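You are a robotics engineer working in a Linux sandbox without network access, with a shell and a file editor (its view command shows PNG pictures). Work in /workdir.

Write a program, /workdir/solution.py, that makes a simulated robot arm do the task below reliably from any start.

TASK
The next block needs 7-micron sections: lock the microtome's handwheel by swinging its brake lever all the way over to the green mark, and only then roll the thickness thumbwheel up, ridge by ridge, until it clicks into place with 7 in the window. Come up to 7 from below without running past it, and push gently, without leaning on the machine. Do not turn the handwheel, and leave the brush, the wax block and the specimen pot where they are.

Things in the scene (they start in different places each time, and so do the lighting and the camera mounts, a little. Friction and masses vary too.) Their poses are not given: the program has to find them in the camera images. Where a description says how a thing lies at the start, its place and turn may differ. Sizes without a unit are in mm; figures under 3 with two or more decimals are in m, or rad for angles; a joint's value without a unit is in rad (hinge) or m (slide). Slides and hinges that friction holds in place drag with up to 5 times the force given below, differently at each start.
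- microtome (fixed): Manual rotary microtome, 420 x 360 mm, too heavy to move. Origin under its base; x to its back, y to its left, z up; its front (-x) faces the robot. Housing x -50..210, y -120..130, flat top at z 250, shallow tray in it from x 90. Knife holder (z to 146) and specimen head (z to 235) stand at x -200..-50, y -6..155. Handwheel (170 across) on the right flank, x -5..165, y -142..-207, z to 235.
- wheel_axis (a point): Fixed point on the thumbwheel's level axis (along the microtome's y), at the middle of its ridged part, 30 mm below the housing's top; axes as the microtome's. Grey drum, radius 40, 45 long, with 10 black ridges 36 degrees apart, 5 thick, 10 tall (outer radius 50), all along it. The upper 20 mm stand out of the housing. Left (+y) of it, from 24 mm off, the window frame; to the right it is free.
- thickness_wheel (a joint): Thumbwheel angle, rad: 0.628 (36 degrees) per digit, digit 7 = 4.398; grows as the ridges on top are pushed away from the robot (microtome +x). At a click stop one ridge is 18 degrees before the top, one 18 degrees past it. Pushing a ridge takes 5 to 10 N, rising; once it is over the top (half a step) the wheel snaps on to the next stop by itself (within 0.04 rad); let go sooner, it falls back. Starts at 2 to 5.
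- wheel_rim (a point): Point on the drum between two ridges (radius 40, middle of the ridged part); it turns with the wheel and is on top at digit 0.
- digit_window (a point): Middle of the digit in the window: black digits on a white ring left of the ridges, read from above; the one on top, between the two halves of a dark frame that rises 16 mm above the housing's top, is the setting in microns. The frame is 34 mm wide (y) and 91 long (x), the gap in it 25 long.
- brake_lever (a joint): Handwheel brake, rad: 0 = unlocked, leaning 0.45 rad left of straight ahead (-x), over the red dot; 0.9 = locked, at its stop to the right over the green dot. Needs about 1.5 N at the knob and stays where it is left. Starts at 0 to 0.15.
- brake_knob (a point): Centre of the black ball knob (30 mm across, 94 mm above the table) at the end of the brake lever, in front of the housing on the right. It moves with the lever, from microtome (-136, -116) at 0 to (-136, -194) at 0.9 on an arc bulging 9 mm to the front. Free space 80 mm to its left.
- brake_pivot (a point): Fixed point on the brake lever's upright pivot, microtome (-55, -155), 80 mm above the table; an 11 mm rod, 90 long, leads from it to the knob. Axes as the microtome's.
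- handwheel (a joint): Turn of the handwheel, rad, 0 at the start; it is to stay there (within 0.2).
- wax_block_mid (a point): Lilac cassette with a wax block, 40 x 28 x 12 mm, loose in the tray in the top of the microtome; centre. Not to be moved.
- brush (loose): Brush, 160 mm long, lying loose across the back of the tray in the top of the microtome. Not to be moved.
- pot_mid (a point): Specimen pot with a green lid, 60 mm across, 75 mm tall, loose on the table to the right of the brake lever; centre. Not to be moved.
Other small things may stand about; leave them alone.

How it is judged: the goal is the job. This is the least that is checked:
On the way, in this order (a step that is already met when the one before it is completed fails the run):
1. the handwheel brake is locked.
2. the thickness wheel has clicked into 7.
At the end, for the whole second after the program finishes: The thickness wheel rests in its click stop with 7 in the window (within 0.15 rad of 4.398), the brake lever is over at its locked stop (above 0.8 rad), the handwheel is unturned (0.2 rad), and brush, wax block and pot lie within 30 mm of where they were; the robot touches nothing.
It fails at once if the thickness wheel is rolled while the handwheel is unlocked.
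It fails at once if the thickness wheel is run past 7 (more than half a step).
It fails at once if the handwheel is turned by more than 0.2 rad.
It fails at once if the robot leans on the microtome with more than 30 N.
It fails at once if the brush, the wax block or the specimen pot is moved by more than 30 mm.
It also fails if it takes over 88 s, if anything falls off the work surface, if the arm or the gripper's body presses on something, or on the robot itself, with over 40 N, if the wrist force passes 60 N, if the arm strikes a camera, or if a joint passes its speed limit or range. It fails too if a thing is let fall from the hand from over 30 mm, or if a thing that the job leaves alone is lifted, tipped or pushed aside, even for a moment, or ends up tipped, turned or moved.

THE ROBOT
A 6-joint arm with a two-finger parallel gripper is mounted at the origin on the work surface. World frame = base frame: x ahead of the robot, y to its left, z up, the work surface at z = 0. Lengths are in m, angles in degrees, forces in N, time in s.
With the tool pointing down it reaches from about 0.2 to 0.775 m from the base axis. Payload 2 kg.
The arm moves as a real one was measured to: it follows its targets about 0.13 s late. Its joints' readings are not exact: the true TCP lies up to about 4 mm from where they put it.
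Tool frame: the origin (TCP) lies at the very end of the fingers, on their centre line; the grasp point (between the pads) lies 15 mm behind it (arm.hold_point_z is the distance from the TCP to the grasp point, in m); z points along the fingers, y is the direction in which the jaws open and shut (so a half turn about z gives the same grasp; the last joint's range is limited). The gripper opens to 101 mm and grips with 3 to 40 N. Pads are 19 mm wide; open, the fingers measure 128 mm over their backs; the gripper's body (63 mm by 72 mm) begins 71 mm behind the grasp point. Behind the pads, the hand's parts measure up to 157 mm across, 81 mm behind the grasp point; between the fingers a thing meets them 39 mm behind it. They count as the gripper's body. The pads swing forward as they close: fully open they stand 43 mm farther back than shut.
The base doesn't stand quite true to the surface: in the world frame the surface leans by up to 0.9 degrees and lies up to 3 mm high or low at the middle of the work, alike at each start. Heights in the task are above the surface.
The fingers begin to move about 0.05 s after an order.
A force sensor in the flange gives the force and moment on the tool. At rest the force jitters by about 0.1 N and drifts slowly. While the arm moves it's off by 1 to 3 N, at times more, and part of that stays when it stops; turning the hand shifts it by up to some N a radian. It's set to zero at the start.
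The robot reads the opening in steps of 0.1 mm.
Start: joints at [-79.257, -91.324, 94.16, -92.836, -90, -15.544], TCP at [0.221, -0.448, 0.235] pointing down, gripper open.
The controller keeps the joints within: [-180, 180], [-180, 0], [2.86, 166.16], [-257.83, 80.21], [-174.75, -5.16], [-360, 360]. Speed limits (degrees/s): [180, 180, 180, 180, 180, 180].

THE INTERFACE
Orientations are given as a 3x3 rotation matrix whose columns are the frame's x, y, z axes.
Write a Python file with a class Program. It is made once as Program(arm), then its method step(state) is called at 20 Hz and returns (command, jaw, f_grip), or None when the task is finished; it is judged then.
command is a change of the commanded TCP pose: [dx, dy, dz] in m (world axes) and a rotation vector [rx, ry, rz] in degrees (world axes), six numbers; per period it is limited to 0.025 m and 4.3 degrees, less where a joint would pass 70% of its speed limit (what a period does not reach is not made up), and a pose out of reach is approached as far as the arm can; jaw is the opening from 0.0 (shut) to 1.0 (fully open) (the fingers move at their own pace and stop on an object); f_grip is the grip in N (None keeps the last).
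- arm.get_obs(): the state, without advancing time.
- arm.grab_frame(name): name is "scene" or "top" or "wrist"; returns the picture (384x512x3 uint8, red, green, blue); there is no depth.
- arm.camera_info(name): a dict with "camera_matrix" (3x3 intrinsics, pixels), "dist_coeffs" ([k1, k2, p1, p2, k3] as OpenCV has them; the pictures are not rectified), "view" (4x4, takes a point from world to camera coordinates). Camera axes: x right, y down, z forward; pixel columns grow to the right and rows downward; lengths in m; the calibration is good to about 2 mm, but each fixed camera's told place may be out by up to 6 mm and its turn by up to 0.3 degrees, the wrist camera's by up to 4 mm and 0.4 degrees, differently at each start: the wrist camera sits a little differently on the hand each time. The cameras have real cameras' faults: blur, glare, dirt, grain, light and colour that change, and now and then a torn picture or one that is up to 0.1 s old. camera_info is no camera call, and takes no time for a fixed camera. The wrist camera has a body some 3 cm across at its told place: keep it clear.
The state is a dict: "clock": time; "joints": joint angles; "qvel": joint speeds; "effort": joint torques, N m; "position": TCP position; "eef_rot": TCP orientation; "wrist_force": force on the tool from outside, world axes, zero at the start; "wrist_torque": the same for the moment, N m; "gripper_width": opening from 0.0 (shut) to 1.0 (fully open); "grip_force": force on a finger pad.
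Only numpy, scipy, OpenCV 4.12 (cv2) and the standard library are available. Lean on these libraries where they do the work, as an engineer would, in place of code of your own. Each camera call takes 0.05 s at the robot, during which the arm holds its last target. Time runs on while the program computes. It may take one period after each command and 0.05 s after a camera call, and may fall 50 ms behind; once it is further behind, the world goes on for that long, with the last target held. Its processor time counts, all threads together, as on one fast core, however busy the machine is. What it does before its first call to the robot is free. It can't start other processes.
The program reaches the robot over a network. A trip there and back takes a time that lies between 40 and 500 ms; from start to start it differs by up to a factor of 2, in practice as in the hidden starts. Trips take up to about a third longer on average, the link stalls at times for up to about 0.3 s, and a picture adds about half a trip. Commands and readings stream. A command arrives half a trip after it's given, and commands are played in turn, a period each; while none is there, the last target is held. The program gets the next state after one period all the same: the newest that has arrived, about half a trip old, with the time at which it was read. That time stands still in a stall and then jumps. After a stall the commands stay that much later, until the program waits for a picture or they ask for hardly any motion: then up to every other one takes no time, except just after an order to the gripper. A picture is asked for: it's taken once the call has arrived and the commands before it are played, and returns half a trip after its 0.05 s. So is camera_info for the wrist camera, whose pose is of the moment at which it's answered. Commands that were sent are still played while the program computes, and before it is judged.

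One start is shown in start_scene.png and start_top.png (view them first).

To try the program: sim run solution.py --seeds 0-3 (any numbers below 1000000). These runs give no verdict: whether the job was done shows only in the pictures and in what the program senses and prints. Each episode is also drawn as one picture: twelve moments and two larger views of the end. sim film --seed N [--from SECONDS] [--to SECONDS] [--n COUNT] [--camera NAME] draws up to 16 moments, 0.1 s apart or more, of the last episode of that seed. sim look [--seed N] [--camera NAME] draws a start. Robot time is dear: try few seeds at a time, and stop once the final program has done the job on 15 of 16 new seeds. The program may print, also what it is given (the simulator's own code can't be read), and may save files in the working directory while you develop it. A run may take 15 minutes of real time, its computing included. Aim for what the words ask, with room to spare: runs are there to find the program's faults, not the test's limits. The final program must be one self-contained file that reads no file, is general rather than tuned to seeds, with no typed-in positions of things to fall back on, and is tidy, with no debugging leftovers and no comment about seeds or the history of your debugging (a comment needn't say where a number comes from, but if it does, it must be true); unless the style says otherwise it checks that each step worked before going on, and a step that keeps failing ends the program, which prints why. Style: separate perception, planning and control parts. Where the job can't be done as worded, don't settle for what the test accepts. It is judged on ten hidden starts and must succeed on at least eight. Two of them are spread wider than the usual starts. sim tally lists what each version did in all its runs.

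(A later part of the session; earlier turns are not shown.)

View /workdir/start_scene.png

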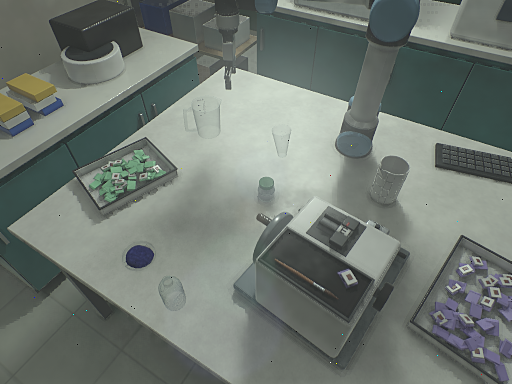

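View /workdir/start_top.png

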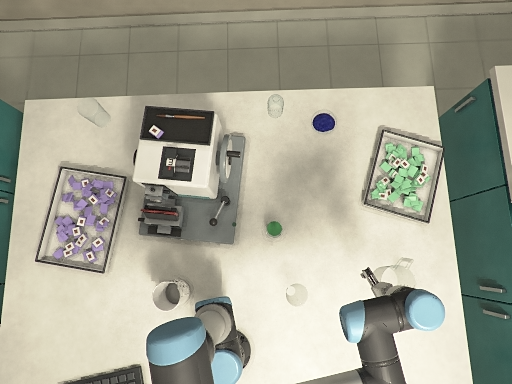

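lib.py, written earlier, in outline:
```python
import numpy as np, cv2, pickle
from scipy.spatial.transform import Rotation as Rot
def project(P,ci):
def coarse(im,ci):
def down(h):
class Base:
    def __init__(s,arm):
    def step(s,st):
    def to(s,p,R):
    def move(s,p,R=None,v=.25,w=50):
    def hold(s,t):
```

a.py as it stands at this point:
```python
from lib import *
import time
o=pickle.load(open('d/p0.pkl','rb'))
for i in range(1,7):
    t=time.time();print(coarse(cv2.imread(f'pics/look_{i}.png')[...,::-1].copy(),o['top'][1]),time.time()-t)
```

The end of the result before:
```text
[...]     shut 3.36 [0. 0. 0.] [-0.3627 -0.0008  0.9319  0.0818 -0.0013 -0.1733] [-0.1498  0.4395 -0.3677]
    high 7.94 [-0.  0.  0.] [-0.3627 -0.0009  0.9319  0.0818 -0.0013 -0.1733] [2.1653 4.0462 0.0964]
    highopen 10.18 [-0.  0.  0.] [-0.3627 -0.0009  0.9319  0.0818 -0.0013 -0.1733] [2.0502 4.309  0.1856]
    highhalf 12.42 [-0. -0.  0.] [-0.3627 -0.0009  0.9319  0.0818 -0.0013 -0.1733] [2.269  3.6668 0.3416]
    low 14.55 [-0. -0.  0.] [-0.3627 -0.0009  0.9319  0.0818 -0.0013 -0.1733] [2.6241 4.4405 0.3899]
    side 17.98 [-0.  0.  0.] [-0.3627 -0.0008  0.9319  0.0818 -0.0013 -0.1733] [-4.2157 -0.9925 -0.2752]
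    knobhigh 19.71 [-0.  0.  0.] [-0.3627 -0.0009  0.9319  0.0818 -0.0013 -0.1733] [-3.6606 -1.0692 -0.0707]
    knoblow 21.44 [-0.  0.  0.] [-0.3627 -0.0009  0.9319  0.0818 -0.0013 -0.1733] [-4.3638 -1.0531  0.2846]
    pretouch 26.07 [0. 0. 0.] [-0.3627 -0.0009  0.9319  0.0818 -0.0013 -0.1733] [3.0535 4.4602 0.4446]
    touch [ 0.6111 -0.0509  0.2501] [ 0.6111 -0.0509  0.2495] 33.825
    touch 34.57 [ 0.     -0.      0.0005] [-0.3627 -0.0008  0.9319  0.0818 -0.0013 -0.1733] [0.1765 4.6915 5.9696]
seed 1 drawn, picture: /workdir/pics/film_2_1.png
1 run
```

```bash
cd /workdir; cat > a.py <<'E'
from lib import *
log,pics=pickle.load(open('d/e0.pkl','rb'))
im=[p[1] for p in pics]
cv2.imwrite('m.png',np.vstack([np.hstack(im[i:i+3]) for i in (0,3,6,9)])[...,::-1])
for st,p in log[-45:]:print(round(st['clock'],2),st['position'],p[2].round(4),st['wrist_force'])
E
python3 a.py
```

View /workdir/m.png

View /workdir/pics/film_2_1.png

```text
32.48 [ 0.6111 -0.0509  0.2526] 0.2522 [2.3271 4.3902 0.7034]
32.52 [ 0.6111 -0.0509  0.2525] 0.2521 [2.4544 4.5687 0.6896]
32.58 [ 0.6111 -0.0509  0.2524] 0.252 [2.4702 4.4144 0.5182]
32.62 [ 0.6111 -0.0509  0.2523] 0.2519 [2.0315 4.4042 0.4728]
32.67 [ 0.6111 -0.0509  0.2522] 0.2518 [1.9588 4.3901 0.3368]
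32.73 [ 0.6111 -0.0509  0.2521] 0.2517 [2.0856 4.3847 0.7441]
32.77 [ 0.6111 -0.0509  0.252 ] 0.2516 [1.7582 4.6895 0.4857]
32.83 [ 0.6111 -0.0509  0.2519] 0.2515 [2.3527 4.2989 0.6335]
32.88 [ 0.6111 -0.0509  0.2518] 0.2514 [1.942  4.4498 0.8742]
32.92 [ 0.6111 -0.0509  0.2517] 0.2513 [2.5161 4.1982 0.8706]
32.98 [ 0.6111 -0.0509  0.2516] 0.2512 [2.1364 4.3645 0.8495]
33.02 [ 0.6111 -0.0509  0.2515] 0.2511 [2.3289 4.4271 0.5389]
33.08 [ 0.6111 -0.0509  0.2514] 0.251 [2.0891 4.3963 0.471 ]
33.12 [ 0.6111 -0.0509  0.2513] 0.2509 [1.8932 4.3298 0.464 ]
33.17 [ 0.6111 -0.0509  0.2512] 0.2508 [2.162  4.182  0.7861]
33.23 [ 0.6111 -0.0509  0.2511] 0.2507 [1.991  4.1363 0.8821]
33.27 [ 0.6111 -0.0509  0.251 ] 0.2506 [2.1002 4.2078 0.4157]
33.33 [ 0.6111 -0.0509  0.2509] 0.2505 [2.3513 4.2931 0.8916]
33.38 [ 0.6111 -0.0509  0.2508] 0.2504 [1.8928 4.001  0.5166]
33.42 [ 0.6111 -0.0509  0.2507] 0.2503 [2.1571 4.3496 0.553 ]
33.48 [ 0.6111 -0.0509  0.2506] 0.2502 [2.2366 3.86   0.2817]
33.52 [ 0.6111 -0.0509  0.2505] 0.2501 [1.9472 4.7043 0.4812]
33.58 [ 0.6111 -0.0509  0.2504] 0.25 [2.0576 4.0645 0.663 ]
33.62 [ 0.6111 -0.0509  0.2503] 0.2499 [1.9889 4.311  0.6351]
33.67 [ 0.6111 -0.0509  0.2502] 0.2498 [2.2558 4.4299 0.5024]
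33.73 [ 0.6111 -0.0509  0.2501] 0.2497 [2.3339 4.3227 1.7711]
33.77 [ 0.6111 -0.0509  0.2501] 0.2496 [1.2935 4.5113 2.1916]
33.83 [ 0.6111 -0.0509  0.2501] 0.2495 [1.2937 4.6592 3.2216]
33.88 [ 0.6111 -0.0509  0.25  ] 0.2495 [0.8077 4.3648 4.317 ]
33.92 [ 0.6111 -0.0509  0.25  ] 0.2495 [0.6654 4.8868 4.9199]
33.98 [ 0.6111 -0.0509  0.25  ] 0.2495 [0.545  4.3955 5.4396]
34.02 [ 0.6111 -0.0509  0.25  ] 0.2495 [0.4874 4.5455 5.5127]
34.08 [ 0.6111 -0.0509  0.25  ] 0.2495 [0.2559 4.3109 6.1659]
34.12 [ 0.6111 -0.0509  0.25  ] 0.2495 [0.3593 4.474  5.744 ]
34.17 [ 0.6111 -0.0509  0.25  ] 0.2495 [0.2709 4.439  5.8345]
34.23 [ 0.6111 -0.0509  0.25  ] 0.2495 [0.3171 4.6347 5.8212]
34.27 [ 0.6111 -0.0509  0.25  ] 0.2495 [0.318  4.8512 6.1422]
34.33 [ 0.6111 -0.0509  0.25  ] 0.2495 [0.3924 4.752  5.9335]
34.62 [ 0.6111 -0.0509  0.25  ] 0.2512 [0.2363 4.9386 6.1859]
34.67 [ 0.6111 -0.0509  0.25  ] 0.2554 [0.0782 4.6177 5.8132]
34.72 [ 0.6111 -0.0508  0.2501] 0.2613 [2.1395 4.233  0.2838]
34.77 [ 0.611  -0.0508  0.2509] 0.2677 [ 2.3532  3.7789 -0.8615]
34.82 [ 0.6109 -0.0508  0.2534] 0.2736 [ 2.8084  4.02   -0.9846]
34.87 [ 0.611  -0.0508  0.2578] 0.2778 [ 2.7011  3.9486 -1.7946]
34.92 [ 0.6111 -0.0509  0.2631] 0.2795 [ 2.5042  3.7413 -0.0918]
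```

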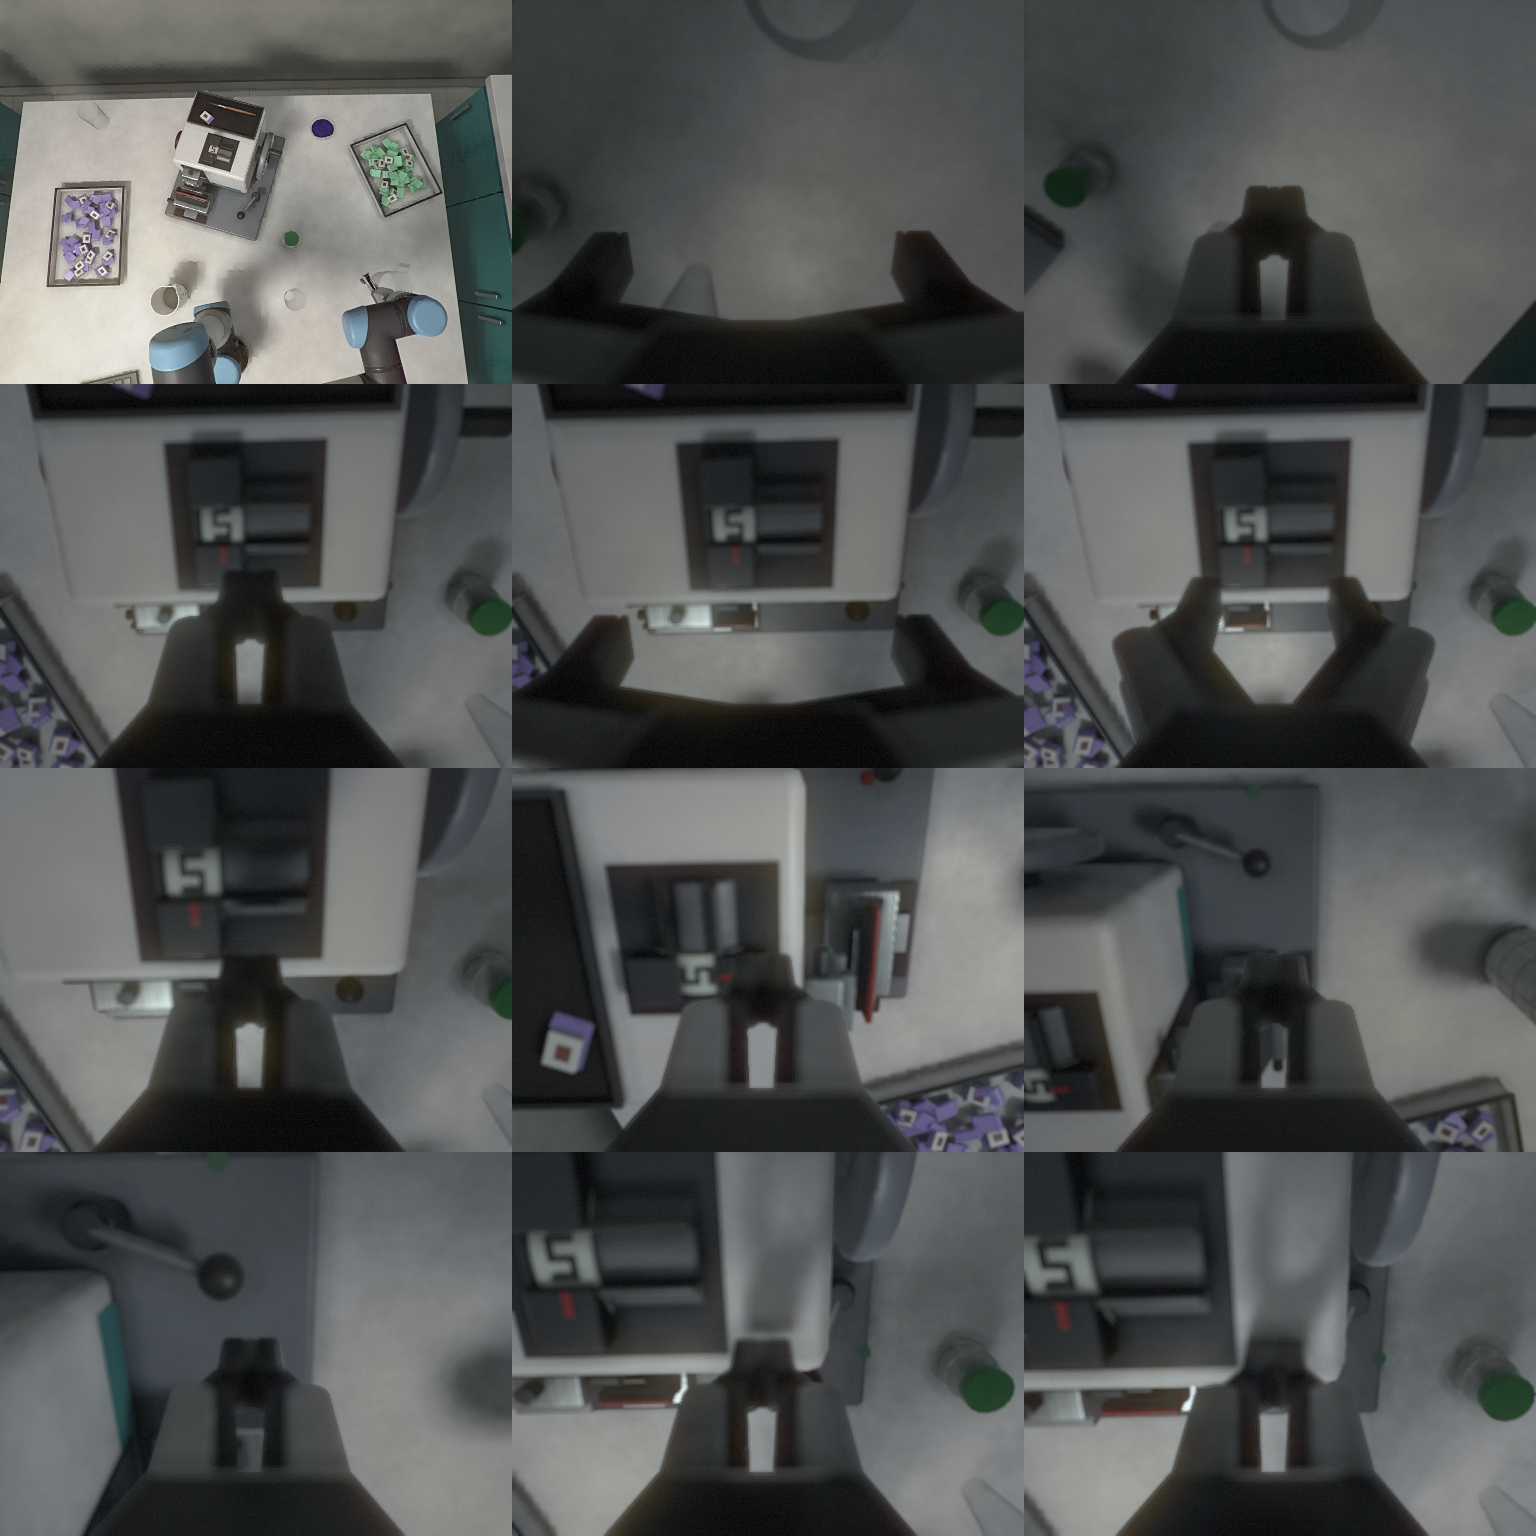

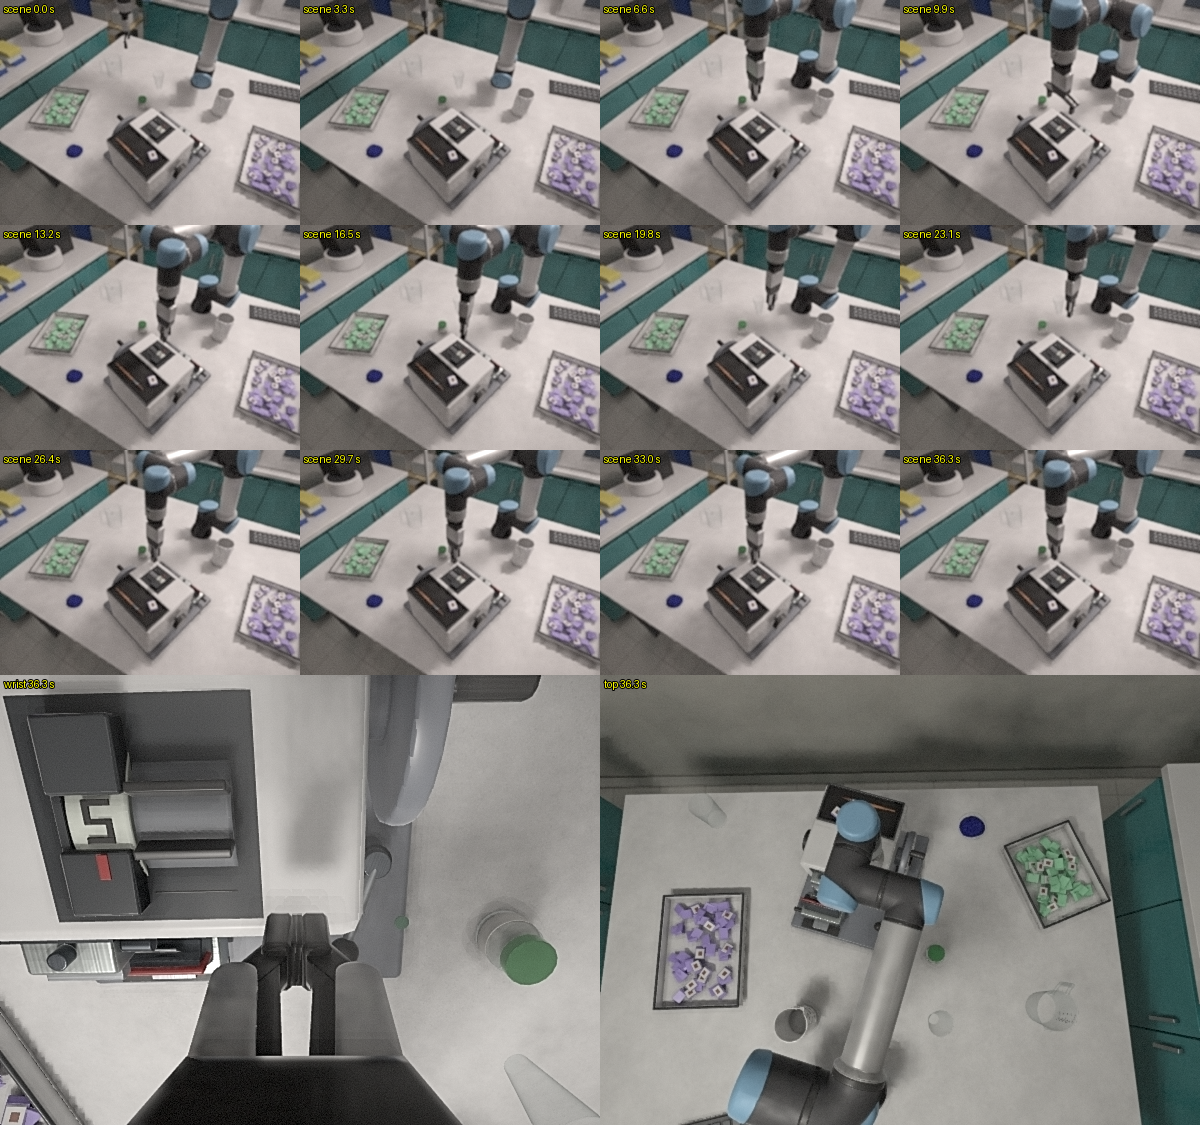

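```bash
cd /workdir; cat > fit.py <<'E'
from lib import *
from scipy.optimize import least_squares
from scipy.ndimage import map_coordinates
log,pics=pickle.load(open('d/e0.pkl','rb'))
P={p[0]:p for p in pics}
def tool(st):
    T=np.eye(4);T[:3,:3]=st['eef_rot'];T[:3,3]=st['position'];return T
def cam(n,m):
    ci=dict(P[n][2]);D=np.eye(4);D[:3,:3]=Rot.from_rotvec(m[3:]).as_matrix();D[:3,3]=m[:3];ci['view']=D@ci['view'];return ci
def W(q,p):return np.asarray(p)@Rot.from_euler('xyz',[q[4],q[5],q[3]]).as_matrix().T+q[:3]
def edges(d):
    x0,x1,y0,y1=d;t=np.linspace(.08,.92,15);o=np.ones(15)
    pts=np.vstack([np.c_[x0*o,y0+t*(y1-y0)],np.c_[x1*o,y0+t*(y1-y0)],np.c_[x0+t*(x1-x0),y0*o],np.c_[x0+t*(x1-x0),y1*o]])
    return np.c_[pts,0*pts[:,0]],np.repeat([[-1,0,0],[1,0,0],[0,-1,0],[0,1,0.]],15,0)
names=['high','highopen','low','side','pretouch','touch']
z=np.r_[.6579,.0285,.25,-.314,0,0, -.034,.072,-.065,.041, np.zeros(6)]
for R in (16,8,4,3):
    obs=[]
    for n in names:
        g=cv2.GaussianBlur(cv2.cvtColor(P[n][1],cv2.COLOR_RGB2GRAY).astype('f'),(0,0),1)
        p,nn=edges(z[6:10]);c=cam(n,z[10:]);u=project(W(z,p),c);t=np.c_[-nn[:,1],nn[:,0],nn[:,2]];tu=project(W(z,p+t*.001),c)-u;nu=np.c_[-tu[:,1],tu[:,0]];nu/=np.linalg.norm(nu,axis=1)[:,None]
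        nu*=np.sign(((project(W(z,p+nn*.001),c)-u)*nu).sum(1))[:,None]
        s=np.arange(-R,R+.1,.25);q=u[:,None]+s[None,:,None]*nu[:,None]
        f=lambda q:map_coordinates(g,[q[...,1],q[...,0]],order=1,cval=np.nan)
        gr=np.nan_to_num(f(q+nu[:,None])-f(q-nu[:,None]));k=gr.argmax(1);ok=gr.max(1)>10
        obs.append((n,ok,u+s[k][:,None]*nu,nu))
    def res(z,v=0):
        r=[((project(W(z,edges(z[6:10])[0]),cam(n,z[10:]))-u)*nu).sum(1)[ok] for n,ok,u,nu in obs]
        if v:print([(len(x),np.median(abs(x)).round(2)) for x in r])
        return np.r_[np.concatenate(r),(z[6]+z[7]-.038)*1e4,(z[8]+z[9]+.024)*1e4,z[10:13]/.002,z[13:]/.003,z[4:6]/.01,(z[2]-.2502)*2e3]
    z=least_squares(res,z,loss='soft_l1',f_scale=.5,x_scale=.01).x;res(z,1);print(z)
out=[]
for n,h,cx,cy in [('high',0,.02,0),('low',.012,.02,0),('side',.012,.02,0),('knobhigh',-.156,-.1,-.14),('knoblow',-.156,-.1,-.14),('knobhigh',-.17,-.1,-.14)]:
    t=-np.arange(-250,250)*.0004;X,Y=np.meshgrid(t+cx,t+cy,indexing='ij')
    im=cv2.remap(P[n][1],project(W(z,np.stack([X,Y,0*X+h],-1)),cam(n,z[10:])).astype('f'),None,cv2.INTER_CUBIC)
    im=np.clip(im*1.8,0,255).astype('u1')
    for k in range(0,500,50):im[k,::4]=im[::4,k]=(255,255,0)
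    out.append(im)
cv2.imwrite('m.png',np.vstack([np.hstack(out[:3]),np.hstack(out[3:])])[...,::-1])
for n in ['shut']:print(project(P[n][3]['position']+np.array([[.0095,-.013,0],[.0095,.013,0]])@P[n][3]['eef_rot'].T,cam(n,z[10:])))
E
python3 fit.py
```

View /workdir/m.png

```text
[(52, np.float64(0.25)), (60, np.float64(0.25)), (39, np.float64(0.31)), (45, np.float64(0.91)), (34, np.float64(0.22)), (30, np.float64(0.2))]
[ 0.6632  0.0214  0.2503 -0.2906  0.0039  0.0036 -0.0344  0.0724 -0.0652  0.0412 -0.0021  0.0008 -0.0019  0.0003 -0.0011 -0.0006]
[(53, np.float64(0.26)), (60, np.float64(0.28)), (40, np.float64(0.31)), (48, np.float64(0.33)), (32, np.float64(0.29)), (29, np.float64(0.34))]
[ 0.6639  0.0205  0.2503 -0.2899  0.0021  0.0092 -0.0343  0.0723 -0.0651  0.0411 -0.0027  0.0018 -0.0016  0.0008 -0.0016 -0.0012]
[(53, np.float64(0.26)), (60, np.float64(0.26)), (40, np.float64(0.24)), (44, np.float64(0.26)), (32, np.float64(0.28)), (29, np.float64(0.27))]
[ 0.6639  0.0205  0.2503 -0.2902  0.0016  0.0094 -0.0343  0.0723 -0.0651  0.0411 -0.0027  0.002  -0.0015  0.0014 -0.0017 -0.0012]
[(53, np.float64(0.25)), (60, np.float64(0.25)), (40, np.float64(0.26)), (44, np.float64(0.26)), (32, np.float64(0.26)), (29, np.float64(0.27))]
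[ 0.6639  0.0205  0.2503 -0.2903  0.0013  0.0093 -0.0343  0.0723 -0.0651  0.0411 -0.0028  0.0019 -0.0015  0.0013 -0.0015 -0.0014]
[[222.2808 186.7424]
 [276.9602 186.7264]]
```

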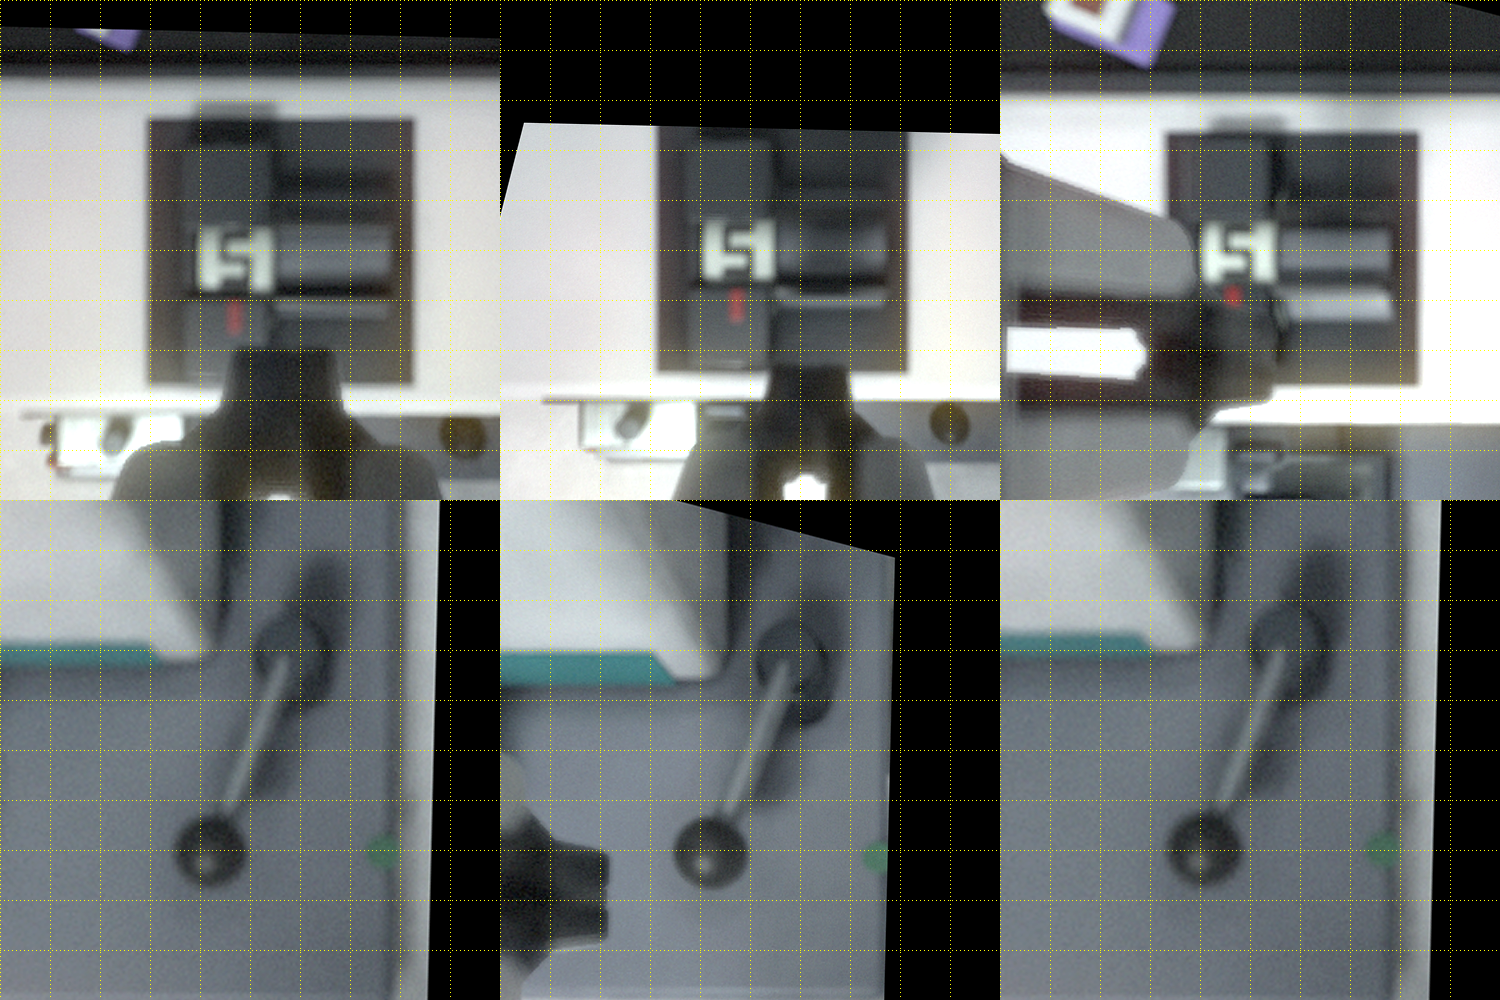

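```bash
cd /workdir; cat > solution.py <<'E'
"""Lock a microtome's handwheel brake, then roll its thickness thumbwheel up to 7.

The top camera finds the microtome roughly. Two wrist pictures of the dark plate
round the thumbwheel, a quarter turn apart, give its pose together with the wrist
camera's mounting error, and a light touch on the housing gives its height. The shut
fingers push the brake knob along its arc until the stop is felt, then push the
thumbwheel one ridge at a time; the digit is read after every push.

Lengths are in m, angles in rad and forces in N unless a name says otherwise.
"""
from collections import namedtuple

import cv2
import numpy as np
from scipy.ndimage import map_coordinates
from scipy.optimize import least_squares
from scipy.spatial.transform import Rotation

# The microtome in its own frame. Rectangles are (x0, x1, y0, y1).
TOP_Z = 0.250
PLATE = (-0.033, 0.073, -0.065, 0.041)
TRAY = (0.090, 0.208, -0.110, 0.123)
WHEEL_XY = np.array([0.020, -0.032])
DIGIT_CENTRE = np.array([0.020, 0.005, 0.261])
DIGIT_HEIGHT, DIGIT_WIDTH, DIGIT_STROKE = 0.019, 0.013, 0.0034
PIVOT_XY = np.array([-0.055, -0.155])
LEVER_LENGTH, LEVER_LEAN, LEVER_STOP = 0.090, 0.45, 0.9
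KNOB_Z, KNOB_RADIUS = 0.094, 0.015
TARGET_DIGIT = 7

PAD_HALF_WIDTH = 0.0095
PERIOD = 0.05
UP = np.array([0.0, 0.0, 1.0])

Picture = namedtuple("Picture", "grey camera")
Pose = namedtuple("Pose", "position rotation")


class StepFailed(Exception):
    """A step of the job cannot be completed; the message says why."""


def rot_z(angle):
    return Rotation.from_rotvec(angle * UP).as_matrix()


def lever_axes(angle):
    """Level unit vectors along the brake lever and along its knob's travel."""
    c, s = np.cos(LEVER_LEAN - angle), np.sin(LEVER_LEAN - angle)
    return np.array([-c, s, 0.0]), np.array([-s, -c, 0.0])


def knob_centre(angle):
    return np.r_[PIVOT_XY, KNOB_Z] + LEVER_LENGTH * lever_axes(angle)[0]


# ---------------------------------------------------------------- perception

class Camera:
    """A calibrated camera at one pose."""

    def __init__(self, info, view):
        self.info, self.view = info, view

    def remounted(self, error):
        """This camera with a mounting error: shift and rotation vector in its own axes."""
        change = np.eye(4)
        change[:3, :3] = Rotation.from_rotvec(error[3:]).as_matrix()
        change[:3, 3] = error[:3]
        return Camera(self.info, change @ self.view)

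    def project(self, points):
        local = points.reshape(-1, 3) @ self.view[:3, :3].T + self.view[:3, 3]
        pixels, _ = cv2.projectPoints(local, np.zeros(3), np.zeros(3),
                                      self.info["camera_matrix"], self.info["dist_coeffs"])
        return pixels.reshape(points.shape[:-1] + (2,))


def to_grey(frame):
    grey = cv2.cvtColor(frame, cv2.COLOR_RGB2GRAY).astype(np.float32)
    return cv2.GaussianBlur(grey, (0, 0), 0.8)


def sample(grey, pixels, mode="nearest"):
    return map_coordinates(grey, [pixels[..., 1], pixels[..., 0]], order=1, mode=mode, cval=np.nan)


def level_grid(xs, ys, z):
    x, y = np.meshgrid(xs, ys, indexing="ij")
    return np.stack([x, y, np.full_like(x, z)], axis=-1)


def gradients(image):
    return [cv2.Sobel(image, cv2.CV_32F, dx, 1 - dx, scale=1 / 8) for dx in (0, 1)]


def edge_directions(image, softness):
    """Gradients of log brightness, scaled so that faint and strong edges count alike."""
    gx, gy = gradients(np.log(image + 10))
    size = np.hypot(gx, gy) + softness
    return gx / size, gy / size


def match_outline(directions, darkness):
    """How well the edges round a dark shape fit (at most 1), for each placing of it."""
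    edges = gradients(-darkness.astype(np.float32))
    score = sum(cv2.matchTemplate(d, e, cv2.TM_CCORR) for d, e in zip(directions, edges))
    return score / np.hypot(*edges).sum()


def rectangle_cover(x, y, rectangle, cell):
    """The share of each grid cell at (x, y) that a rectangle covers."""
    x0, x1, y0, y1 = rectangle
    return (np.clip(np.minimum(x - x0, x1 - x) / cell + 0.5, 0, 1)
            * np.clip(np.minimum(y - y0, y1 - y) / cell + 0.5, 0, 1))


def find_microtome(picture):
    """Rough (x, y, yaw) of the microtome from its dark plate and tray, or None."""
    cell, half, middle = 0.005, 40, 0.085
    xs, ys = np.arange(0.15, 1.1, cell), np.arange(-0.55, 0.55, cell)
    plan = sample(picture.grey, picture.camera.project(level_grid(xs, ys, TOP_Z)))
    directions = edge_directions(plan, 0.04)
    span = np.arange(-half, half + 1) * cell
    grid = level_grid(span, span, 0.0)
    candidates = []
    for yaw in np.radians(np.arange(-54, 55, 2)):
        x, y, _ = np.moveaxis(grid @ rot_z(yaw) + [middle, 0, 0], -1, 0)
        darkness = 1.5 * rectangle_cover(x, y, PLATE, cell) + rectangle_cover(x, y, TRAY, cell)
        _, score, _, (col, row) = cv2.minMaxLoc(match_outline(directions, darkness))
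        candidates.append((score, xs[row + half] - middle * np.cos(yaw),
                           ys[col + half] - middle * np.sin(yaw), yaw))
    score, *place = max(candidates)
    return place if score > 0.45 else None


def plate_outline(per_side=16):
    """Points on the plate's four sides, and the outward normal at each."""
    x0, x1, y0, y1 = PLATE
    corners = np.array([[x0, y0, TOP_Z], [x1, y0, TOP_Z], [x1, y1, TOP_Z], [x0, y1, TOP_Z]])
    sides = np.roll(corners, -1, axis=0) - corners
    along = np.linspace(0.08, 0.92, per_side)[None, :, None]
    normals = np.cross(sides, UP) / np.linalg.norm(sides, axis=1, keepdims=True)
    return (corners[:, None] + along * sides[:, None]).reshape(-1, 3), normals.repeat(per_side, 0)


class Registration:
    """The microtome's pose and the wrist camera's mounting error, fitted together.

    The parameters are the origin (3), roll, pitch and yaw (3) and the mounting error (6).
    """

    SPREAD = np.array([0.02, 0.02, 0.006, 0.007, 0.007, 0.1] + [0.002] * 3 + [0.004] * 3)
    OUTLINE, NORMALS = plate_outline()
    Edges = namedtuple("Edges", "camera found pixels normals")

    def __init__(self, x, y, yaw):
        self.prior = np.r_[x, y, 0, 0, 0, yaw, np.zeros(6)]
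        self.params = self.prior.copy()
        self.views = []
        self.touch = None

    @property
    def rotation(self):
        return Rotation.from_euler("xyz", self.params[3:6]).as_matrix()

    def to_world(self, points):
        return np.asarray(points) @ self.rotation.T + self.params[:3]

    def to_local(self, points):
        return (np.asarray(points) - self.params[:3]) @ self.rotation

    def project(self, camera, points):
        """Pixels at which points of the microtome appear in the wrist camera."""
        return camera.remounted(self.params[6:]).project(self.to_world(points))

    def add_view(self, picture):
        """Refine with a wrist picture of the plate; False, and no change, if it doesn't fit."""
        before = self.params
        for reach in (26, 10, 4):
            edges = self._find_edges(picture, reach)
            self._fit(self.views + [edges])
        agrees = edges.found & (np.abs(self._edge_errors(edges)) < 1.5)
        if agrees.mean() < 0.6 or agrees.reshape(4, -1).mean(axis=1).min() < 0.25:
            self.params = before
            return False
        self.views.append(edges._replace(found=agrees))
        return True

    def add_touch(self, point):
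        """Refine with a world point at which the fingertips met the housing's top."""
        self.touch = point
        self._fit(self.views)

    def _find_edges(self, picture, reach):
        """The strongest dark-to-light step within reach (pixels) of each outline point."""
        pixels = self.project(picture.camera, self.OUTLINE)
        along = self.project(picture.camera, self.OUTLINE + 1e-3 * np.cross(UP, self.NORMALS)) - pixels
        normals = np.c_[-along[:, 1], along[:, 0]] / np.linalg.norm(along, axis=1, keepdims=True)
        shifts = np.arange(-reach, reach + 0.1, 0.25)
        lines = pixels[:, None] + shifts[None, :, None] * normals[:, None]
        light, dark = (sample(picture.grey, lines + side * normals[:, None], "constant")
                       for side in (1.5, -1.5))
        step = np.nan_to_num(light - dark)
        strength = step.max(axis=1)
        found = strength > max(3.0, 0.2 * np.median(strength))
        return self.Edges(picture.camera, found, lines[np.arange(len(lines)), step.argmax(axis=1)], normals)

    def _edge_errors(self, edges):
        return np.sum((self.project(edges.camera, self.OUTLINE) - edges.pixels) * edges.normals, axis=1)

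    def _fit(self, views):
        def residuals(params):
            self.params = params
            terms = [self._edge_errors(edges)[edges.found] for edges in views]
            robust = [np.sign(e) * np.sqrt(2 * (np.hypot(1, e / 0.5) - 1)) * 0.5 for e in terms]
            robust.append((params - self.prior) / self.SPREAD)
            if self.touch is not None:
                robust.append([(self.to_local(self.touch)[2] - TOP_Z) / 0.0002])
            return np.concatenate(robust)

        self.params = least_squares(residuals, self.params, x_scale=self.SPREAD,
                                    ftol=1e-4, max_nfev=20).x


def find_lever_angle(picture, registration):
    """The brake lever's angle from the outline of its black knob, or None."""
    cell, half = 0.001, 20
    xs, ys = np.arange(-0.185, -0.100, cell), np.arange(-0.235, -0.080, cell)
    plan = sample(picture.grey, registration.project(picture.camera, level_grid(xs, ys, KNOB_Z)))
    span = np.arange(-half, half + 1) * cell
    disc = np.clip((KNOB_RADIUS - np.hypot(span[:, None], span)) / cell + 0.5, 0, 1)
    scores = match_outline(edge_directions(plan, 0.015), disc)
    dx, dy = np.meshgrid(xs[half:-half] - PIVOT_XY[0], ys[half:-half] - PIVOT_XY[1], indexing="ij")
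    scores[np.abs(np.hypot(dx, dy) - LEVER_LENGTH) > 0.008] = 0
    _, score, _, (col, row) = cv2.minMaxLoc(scores)
    return LEVER_LEAN - np.arctan2(dy[row, col], -dx[row, col]) if score > 0.3 else None


SEGMENTS = ["abcdef", "bc", "abdeg", "abcdg", "bcfg", "acdfg", "acdefg", "abc", "abcdefg", "abcdfg"]


def draw_digit(digit, cell, blur):
    """A dark seven-segment digit on a light ground; rows run along x, columns along y."""
    h, w, s = DIGIT_HEIGHT / 2, DIGIT_WIDTH / 2, DIGIT_STROKE
    bars = {"a": (h - s, h, -w, w), "g": (-s / 2, s / 2, -w, w), "d": (-h, s - h, -w, w),
            "b": (-s / 2, h, -w, s - w), "c": (-h, s / 2, -w, s - w),
            "f": (-s / 2, h, w - s, w), "e": (-h, s / 2, w - s, w)}
    x, y = np.meshgrid(np.arange(-0.009, 0.0091, cell), np.arange(-0.009, 0.0091, cell), indexing="ij")
    ink = np.max([rectangle_cover(x, y, bars[name], cell) for name in SEGMENTS[digit]], axis=0)
    return cv2.GaussianBlur((1 - ink).astype(np.float32), (0, 0), blur / cell)


def digit_scores(picture, registration):
    """Correlation of the window's content with each of the ten digits."""
    cell = 0.0005
    span = np.arange(-0.012, 0.0121, cell)
    points = level_grid(span, span, 0.0) + DIGIT_CENTRE
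    window = sample(picture.grey, registration.project(picture.camera, points))
    return np.array([max(cv2.matchTemplate(window, draw_digit(digit, cell, blur), cv2.TM_CCOEFF_NORMED).max()
                         for blur in (0.0006, 0.0012)) for digit in range(10)])


def read_digit(picture, registration):
    """The digit in the window, or None if it isn't clear."""
    scores = digit_scores(picture, registration)
    second, best = np.sort(scores)[-2:]
    return int(scores.argmax()) if best > 0.6 and best - second > 0.04 else None


# ------------------------------------------------------------------ planning

class Planner:
    """Hand poses in the world for each part of the job; the fingers always point down."""

    TRAVEL_Z = 0.300
    VIEW_SHIFTS = np.array([[0, 0, 0], [0.012, 0.015, 0.015], [-0.008, -0.015, 0.025], [0, 0.010, 0.040]])

    def __init__(self, registration):
        self.registration = registration

    def pose(self, point, heading=0.0):
        """Fingertips at a point of the microtome, the camera's side of the hand facing heading."""
        rotation = self.registration.rotation @ rot_z(heading) @ np.diag([1.0, -1.0, -1.0])
        return Pose(self.registration.to_world(point), rotation)

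    def plate_views(self, heading):
        """Poses, best first, from which the whole plate shows between the open fingers."""
        centre = np.array([np.mean(PLATE[:2]), np.mean(PLATE[2:]), self.TRAVEL_Z])
        return [self.pose(centre + rot_z(heading) @ (shift - [0.005, 0, 0]), heading)
                for shift in self.VIEW_SHIFTS]

    def behind_knob(self, angle, gap=0.0, z=KNOB_Z - 0.010):
        """The fingers' flat side square to the knob's travel, a gap short of touching it."""
        travel = lever_axes(angle)[1]
        point = knob_centre(angle) - (KNOB_RADIUS + PAD_HALF_WIDTH + gap) * travel
        return self.pose(np.r_[point[:2], z], np.arctan2(travel[1], travel[0]))

    def knob_views(self, angle):
        return [self.behind_knob(angle, 0.012, z) for z in (0.150, 0.180, 0.210)]

    def brake_swing(self, start, end, speed=0.035):
        count = max(1, int(LEVER_LENGTH * (end - start) / (speed * PERIOD)))
        return [self.behind_knob(angle) for angle in np.linspace(start, end, count + 1)[1:]]

    def touch_spot(self, height):
        """Over the bare top of the housing, to the right of the plate."""
        return self.pose([WHEEL_XY[0], PLATE[2] - 0.022, TOP_Z + height])

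    def at_wheel(self, x, height):
        """x ahead of the wheel's axis, a little to the right to keep clear of the window frame."""
        return self.pose([WHEEL_XY[0] + x, WHEEL_XY[1] - 0.004, TOP_Z + height])

    def digit_views(self):
        return [self.at_wheel(x, height)
                for x, height in ((-0.034, 0.034), (-0.034, 0.034), (-0.050, 0.045), (-0.020, 0.055))]

    def ridge_stroke(self):
        """Start, crest and end of one push, and the way out.

        The fingertips rise over the drum and end on top of it, between the ridge they
        pushed and the next one, so that a stroke cannot move the wheel by more than one click.
        """
        return (self.at_wheel(-0.034, 0.011), self.at_wheel(-0.014, 0.013),
                self.at_wheel(0.0, 0.013), self.at_wheel(0.0, 0.034))


# ------------------------------------------------------------------- control

class Robot:
    """Motion and sensing primitives. The generators yield one command per period."""

    def __init__(self, arm):
        self.arm = arm
        self.jaw = 1.0
        self.state = arm.get_obs()
        self.target = self.measured_pose()
        self.wrist_info = arm.camera_info("wrist")
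        self.camera_from_tool = self.wrist_info["view"] @ self._tool_matrix()

    def measured_pose(self):
        return Pose(np.array(self.state["position"]), np.array(self.state["eef_rot"]))

    @property
    def force(self):
        return np.array(self.state["wrist_force"])

    def _tool_matrix(self):
        matrix = np.eye(4)
        matrix[:3, 3], matrix[:3, :3] = self.measured_pose()
        return matrix

    def _command(self, pose):
        turn = Rotation.from_matrix(pose.rotation @ self.target.rotation.T)
        command = np.r_[pose.position - self.target.position, turn.as_rotvec(degrees=True)]
        self.target = pose
        return command

    def _lag(self):
        return np.linalg.norm(self.target.position - self.state["position"])

    def top_picture(self):
        info = self.arm.camera_info("top")
        return Picture(to_grey(self.arm.grab_frame("top")), Camera(info, info["view"]))

    def wrist_picture(self):
        yield from self.settle()
        frame = self.arm.grab_frame("wrist")
        self.state = self.arm.get_obs()
        view = self.camera_from_tool @ np.linalg.inv(self._tool_matrix())
        return Picture(to_grey(frame), Camera(self.wrist_info, view))

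    def wait(self, seconds):
        for _ in range(round(seconds / PERIOD)):
            yield np.zeros(6)

    def settle(self):
        """Wait in free air until the arm has arrived; take over its pose if it fell short."""
        for _ in range(40):
            if self._lag() < 0.0004 and np.abs(self.state["qvel"]).max() < 1.0:
                break
            yield np.zeros(6)
        else:
            self.target = self.measured_pose()
        yield from self.wait(0.1)

    def shut_fingers(self):
        self.jaw = 0.0
        for _ in range(80):
            if self.state["gripper_width"] < 0.02:
                return
            yield np.zeros(6)
        raise StepFailed("the fingers did not shut")

    def line_to(self, goal, speed, turn_speed=1.1, eased=True):
        """The poses of a straight move from the present target, one per period."""
        start = self.target
        turn = Rotation.from_matrix(goal.rotation @ start.rotation.T).as_rotvec()
        shift = goal.position - start.position
        seconds = max(np.linalg.norm(shift) / speed, np.linalg.norm(turn) / turn_speed)
        if eased:
            seconds = 1.5 * max(seconds, 0.25)
        shares = np.linspace(0, 1, int(seconds / PERIOD) + 2)[1:]
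        if eased:
            shares = shares ** 2 * (3 - 2 * shares)
        return [Pose(start.position + s * shift, Rotation.from_rotvec(s * turn).as_matrix() @ start.rotation)
                for s in shares]

    def follow(self, path, force_limit):
        """Play a path and return the changes of force felt; back off and fail if it is blocked."""
        rest, felt, done = self.force, [], [self.target]
        for pose in path:
            felt.append(self.force - rest)
            if np.linalg.norm(felt[-1]) > force_limit:
                for earlier in done[:-15:-1]:
                    yield self._command(earlier)
                raise StepFailed(f"the hand met {np.linalg.norm(felt[-1]):.0f} N of resistance")
            done.append(pose)
            yield self._command(pose)
        return np.array(felt)

    def move(self, goal, speed=0.25):
        yield from self.follow(self.line_to(goal, speed), force_limit=22.0)

    def feel_along(self, path, direction, rest, threshold, lead):
        """Creep along a path until the force against direction is threshold above rest.

        The target never runs more than lead ahead of the arm's last reported position,
        which bounds the contact force however late the readings are.
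        Returns whether contact was made.
        """
        path = list(path)
        for _ in range(4 * len(path) + 40):
            if (rest - self.force) @ direction > threshold:
                return True
            yield self._command(path.pop(0)) if path and self._lag() < lead else np.zeros(6)
        return False


# ------------------------------------------------------------------- the job

class Program:
    ATTEMPTS = 3

    def __init__(self, arm):
        self.robot = Robot(arm)
        self.registration = None
        self.planner = None
        self.job = self.run()

    def step(self, state):
        self.robot.state = state
        command = next(self.job, None)
        return None if command is None else (command, self.robot.jaw, 20.0)

    def report(self, message):
        print(f"{self.robot.state['clock']:5.1f} s  {message}")

    def run(self):
        try:
            yield from self.survey()
            yield from self.lock_brake()
            yield from self.touch_housing()
            yield from self.set_thickness()
            self.report(f"done: brake locked, {TARGET_DIGIT} in the window")
        except StepFailed as reason:
            self.report(f"stopped: {reason}")
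        yield from self.rise(Planner.TRAVEL_Z)
        yield from self.robot.settle()

    def rise(self, z):
        """Straight up to a height, if the hand is below it."""
        position, rotation = self.robot.target
        if position[2] < z:
            yield from self.robot.move(Pose(np.r_[position[:2], z], rotation))

    def look(self, poses, measure, what):
        """The first result that measure gets from a wrist picture, trying the poses in turn."""
        for pose in poses:
            yield from self.robot.move(pose)
            result = measure((yield from self.robot.wrist_picture()))
            if result is not None:
                return result
            self.report(f"{what} is not clear in this picture")
        raise StepFailed(f"could not make out {what}")

    def survey(self):
        for _ in range(2 * self.ATTEMPTS):
            place = find_microtome(self.robot.top_picture())
            if place is not None:
                break
        else:
            raise StepFailed("the microtome is not to be seen in the top picture")
        self.registration = Registration(*place)
        self.planner = Planner(self.registration)
        yield from self.rise(Planner.TRAVEL_Z + 0.010)
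        for heading in (0.0, -np.pi / 2):
            yield from self.look(self.planner.plate_views(heading),
                                 lambda picture: self.registration.add_view(picture) or None,
                                 "the plate round the thumbwheel")
        x, y, _, _, _, yaw = self.registration.params[:6]
        self.report(f"microtome at ({x:.3f}, {y:.3f}), turned {np.degrees(yaw):.1f} degrees")

    def look_at_lever(self, near):
        return self.look(self.planner.knob_views(near),
                         lambda picture: find_lever_angle(picture, self.registration), "the brake knob")

    def lock_brake(self):
        robot, planner = self.robot, self.planner
        robot.jaw = 0.0
        yield from robot.move(planner.behind_knob(0.0, 0.012, Planner.TRAVEL_Z))
        yield from robot.shut_fingers()
        angle = yield from self.look_at_lever(0.0)
        self.report(f"brake lever at {angle:.2f} rad")
        for _ in range(self.ATTEMPTS):
            stop_felt = yield from self.swing_lever(angle)
            angle = yield from self.look_at_lever(LEVER_STOP)
            self.report(f"brake lever at {angle:.2f} rad, stop {'felt' if stop_felt else 'not felt'}")
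            if angle > LEVER_STOP - (0.07 if stop_felt else 0.02):
                yield from self.rise(Planner.TRAVEL_Z)
                return
        raise StepFailed("the brake lever did not reach its stop")

    def swing_lever(self, angle):
        """Push the knob round from angle, the last bit by feel; returns whether the stop was felt."""
        robot, planner = self.robot, self.planner
        slow_from = LEVER_STOP - 0.08
        start = min(angle, slow_from) - 0.12
        yield from robot.move(planner.behind_knob(start + 0.12, 0.012, 0.150))
        yield from robot.move(planner.behind_knob(start + 0.12, 0.012), speed=0.12)
        yield from robot.settle()
        yield from robot.move(planner.behind_knob(start + 0.12), speed=0.035)
        yield from robot.follow(planner.brake_swing(start + 0.12, slow_from), force_limit=20.0)
        dragging = robot.force
        travel = self.registration.rotation @ lever_axes(LEVER_STOP)[1]
        stop_felt = yield from robot.feel_along(planner.brake_swing(slow_from, LEVER_STOP + 0.1, 0.005),
                                                travel, dragging, threshold=4.0, lead=0.003)
        yield from robot.move(planner.behind_knob(LEVER_STOP, 0.012))
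        return stop_felt

    def touch_housing(self):
        robot, planner = self.robot, self.planner
        yield from robot.move(planner.touch_spot(Planner.TRAVEL_Z - TOP_Z))
        yield from robot.move(planner.touch_spot(0.008), speed=0.1)
        yield from robot.settle()
        yield from robot.wait(0.2)
        path = robot.line_to(planner.touch_spot(-0.008), 0.004, eased=False)
        if not (yield from robot.feel_along(path, -UP, robot.force, threshold=3.0, lead=0.0012)):
            raise StepFailed("the housing's top is not where the cameras put it")
        contact = robot.measured_pose().position
        self.report(f"housing touched {1000 * (self.registration.to_local(contact)[2] - TOP_Z):+.1f} mm "
                    "from where it was seen")
        yield from robot.move(planner.touch_spot(0.034))
        self.registration.add_touch(contact)

    def look_at_digit(self, possible):
        def measure(picture):
            digit = read_digit(picture, self.registration)
            return digit if digit in possible else None

        return self.look(self.planner.digit_views(), measure, "the digit")

    def set_thickness(self):
        digit = yield from self.look_at_digit(range(TARGET_DIGIT + 1))
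        self.report(f"window shows {digit}")
        misses = 0
        while digit < TARGET_DIGIT:
            peak = yield from self.push_ridge()
            seen = yield from self.look_at_digit((digit, digit + 1))
            self.report(f"pushed with {peak:.1f} N, window shows {seen}")
            misses += seen == digit
            if misses == self.ATTEMPTS:
                raise StepFailed(f"the thumbwheel does not move on from {digit}")
            digit = seen

    def push_ridge(self):
        """One stroke over the thumbwheel; returns the largest resistance felt."""
        robot = self.robot
        start, crest, end, out = self.planner.ridge_stroke()
        yield from robot.move(self.planner.digit_views()[0])
        yield from robot.move(start, speed=0.06)
        yield from robot.settle()
        felt = yield from robot.follow(robot.line_to(crest, 0.015, eased=False), force_limit=20.0)
        yield from robot.follow(robot.line_to(end, 0.015, eased=False), force_limit=28.0)
        yield from robot.wait(0.15)
        yield from robot.move(out, speed=0.06)
        return np.max(-felt @ self.registration.rotation[:, 0])
E
cat > dbg_tail.py <<'E'

import pickle as _pk, glob as _gl
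_P=Program
class Program(_P):
    def __init__(s,arm):
        super().__init__(arm); s.log=[]; s.pics=[]; s.ev=[]
        r=s.robot; wp=r.wrist_picture; tp=r.top_picture
        def w():
            p=yield from wp()
            s.pics.append(('w',r.state['clock'],p.grey,p.camera.info,p.camera.view,s.registration.params.copy())); return p
        def t():
            p=tp(); s.pics.append(('t',0,p.grey,p.camera.info,p.camera.view,None)); return p
        r.wrist_picture=w; r.top_picture=t
    def report(s,m):
        super().report(m); s.ev.append((s.robot.state['clock'],m))
    def step(s,st):
        c=super().step(st); s.log.append((st,s.robot.target.position))
        if c is None:
            p=s.registration.params
            import os
            n='d/r_%03d_%03d.pkl'%(round(p[0]*1000),round(np.degrees(p[5])+100))
            print(n,np.round(p,4).tolist()); _pk.dump((s.log,s.pics,s.ev,p),open(n,'wb'))
        return c
E
cat > a.py <<'E'
from solution import *
import pickle,time
np.set_printoptions(precision=4,suppress=True,linewidth=150)
log,pics=pickle.load(open('d/e0.pkl','rb'))
P={p[0]:Picture(to_grey(p[1]),Camera(p[2],p[2]['view'])) for p in pics}
def T(f,*a):
    t=time.process_time();r=f(*a);print(f.__name__,r,round(time.process_time()-t,3));return r
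R=Registration(*T(find_microtome,P['top']))
for n in['highopen','side']:T(R.add_view,P[n]);print(R.params)
for n in['knobhigh','knoblow']:T(find_lever_angle,P[n],R)
for n in['high','low','side','pretouch']:T(digit_scores,P[n],R)
E
python3 a.py
```

```text
find_microtome [np.float64(0.6582927558452434), np.float64(0.023429175244445374), np.float64(-0.2792526803190927)] 0.472
add_view True 0.148
[ 0.6632  0.0241  0.0033  0.0006  0.002  -0.2894 -0.      0.0001 -0.0004 -0.0007 -0.0002 -0.0001]
add_view True 0.216
[ 0.6619  0.0212  0.0029 -0.0006  0.0043 -0.2903 -0.0026  0.0005 -0.0002 -0.0003 -0.0017  0.0005]
find_lever_angle 0.10028470963349106 0.025
find_lever_angle 0.10403272738720254 0.016
digit_scores [0.6864 0.3333 0.628  0.7929 0.5167 0.934  0.8302 0.6258 0.7891 0.8856] 0.086
digit_scores [0.6639 0.3074 0.6212 0.7907 0.5401 0.9516 0.8409 0.5972 0.7915 0.8893] 0.079
digit_scores [0.65   0.3124 0.5663 0.7628 0.553  0.9383 0.8153 0.6192 0.7595 0.8703] 0.081
digit_scores [0.6845 0.2812 0.5907 0.7764 0.559  0.9517 0.8438 0.5594 0.7882 0.8852] 0.083
```

```bash
cd /workdir; python3 - <<'E'
s=open('solution.py').read()
s=s.replace("min(angle, slow_from) - 0.12","min(angle, slow_from)").replace("start + 0.12","start")
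open('solution.py','w').write(s)
E
cat solution.py dbg_tail.py > dev.py; sim run dev.py --seeds 0,3
```

```text
seed 0: ran (42.51 s, 0.1 s of it while the program computed)
  peaks (forces smoothed over 0.04 s; joint_speed as a share of its limit): {'wrist_N': 13.41, 'joint_speed': 0.35}
  printed:
      7.2 s  microtome at (0.563, -0.032), turned 6.2 degrees
      9.6 s  brake lever at 0.05 rad
     16.5 s  brake lever at 0.87 rad, stop felt
     22.9 s  housing touched -1.7 mm from where it was seen
     24.3 s  window shows 4
     29.7 s  pushed with 9.0 N, window shows 5
     35.1 s  pushed with 8.9 N, window shows 6
     40.4 s  pushed with 8.0 N, window shows 7
     40.4 s  done: brake locked, 7 in the window
    d/r_563_106.pkl [0.5632, -0.0322, -0.0002, -0.0025, 0.0032, 0.1088, 0.0008, 0.0017, -0.0012, -0.0011, -0.0007, -0.0006]
seed 3: ran (37.89 s, 0.13 s of it while the program computed)
  peaks (forces smoothed over 0.04 s; joint_speed as a share of its limit): {'wrist_N': 13.05, 'joint_speed': 0.35}
  printed:
      7.5 s  microtome at (0.544, 0.023), turned 25.3 degrees
     10.1 s  brake lever at 0.07 rad
     17.0 s  brake lever at 0.86 rad, stop felt
     23.7 s  housing touched -3.0 mm from where it was seen
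     25.1 s  window shows 5
     30.4 s  pushed with 8.8 N, window shows 6
     35.8 s  pushed with 7.8 N, window shows 7
     35.8 s  done: brake locked, 7 in the window
    d/r_543_125.pkl [0.5434, 0.0229, 0.0003, 0.0018, 0.0011, 0.4423, -0.0001, 0.0001, -0.0033, 0.0006, -0.0009, -0.0003]
seed 0 drawn, picture: /workdir/pics/film_4_0.png
seed 3 drawn, picture: /workdir/pics/film_4_3.png
2 run
```

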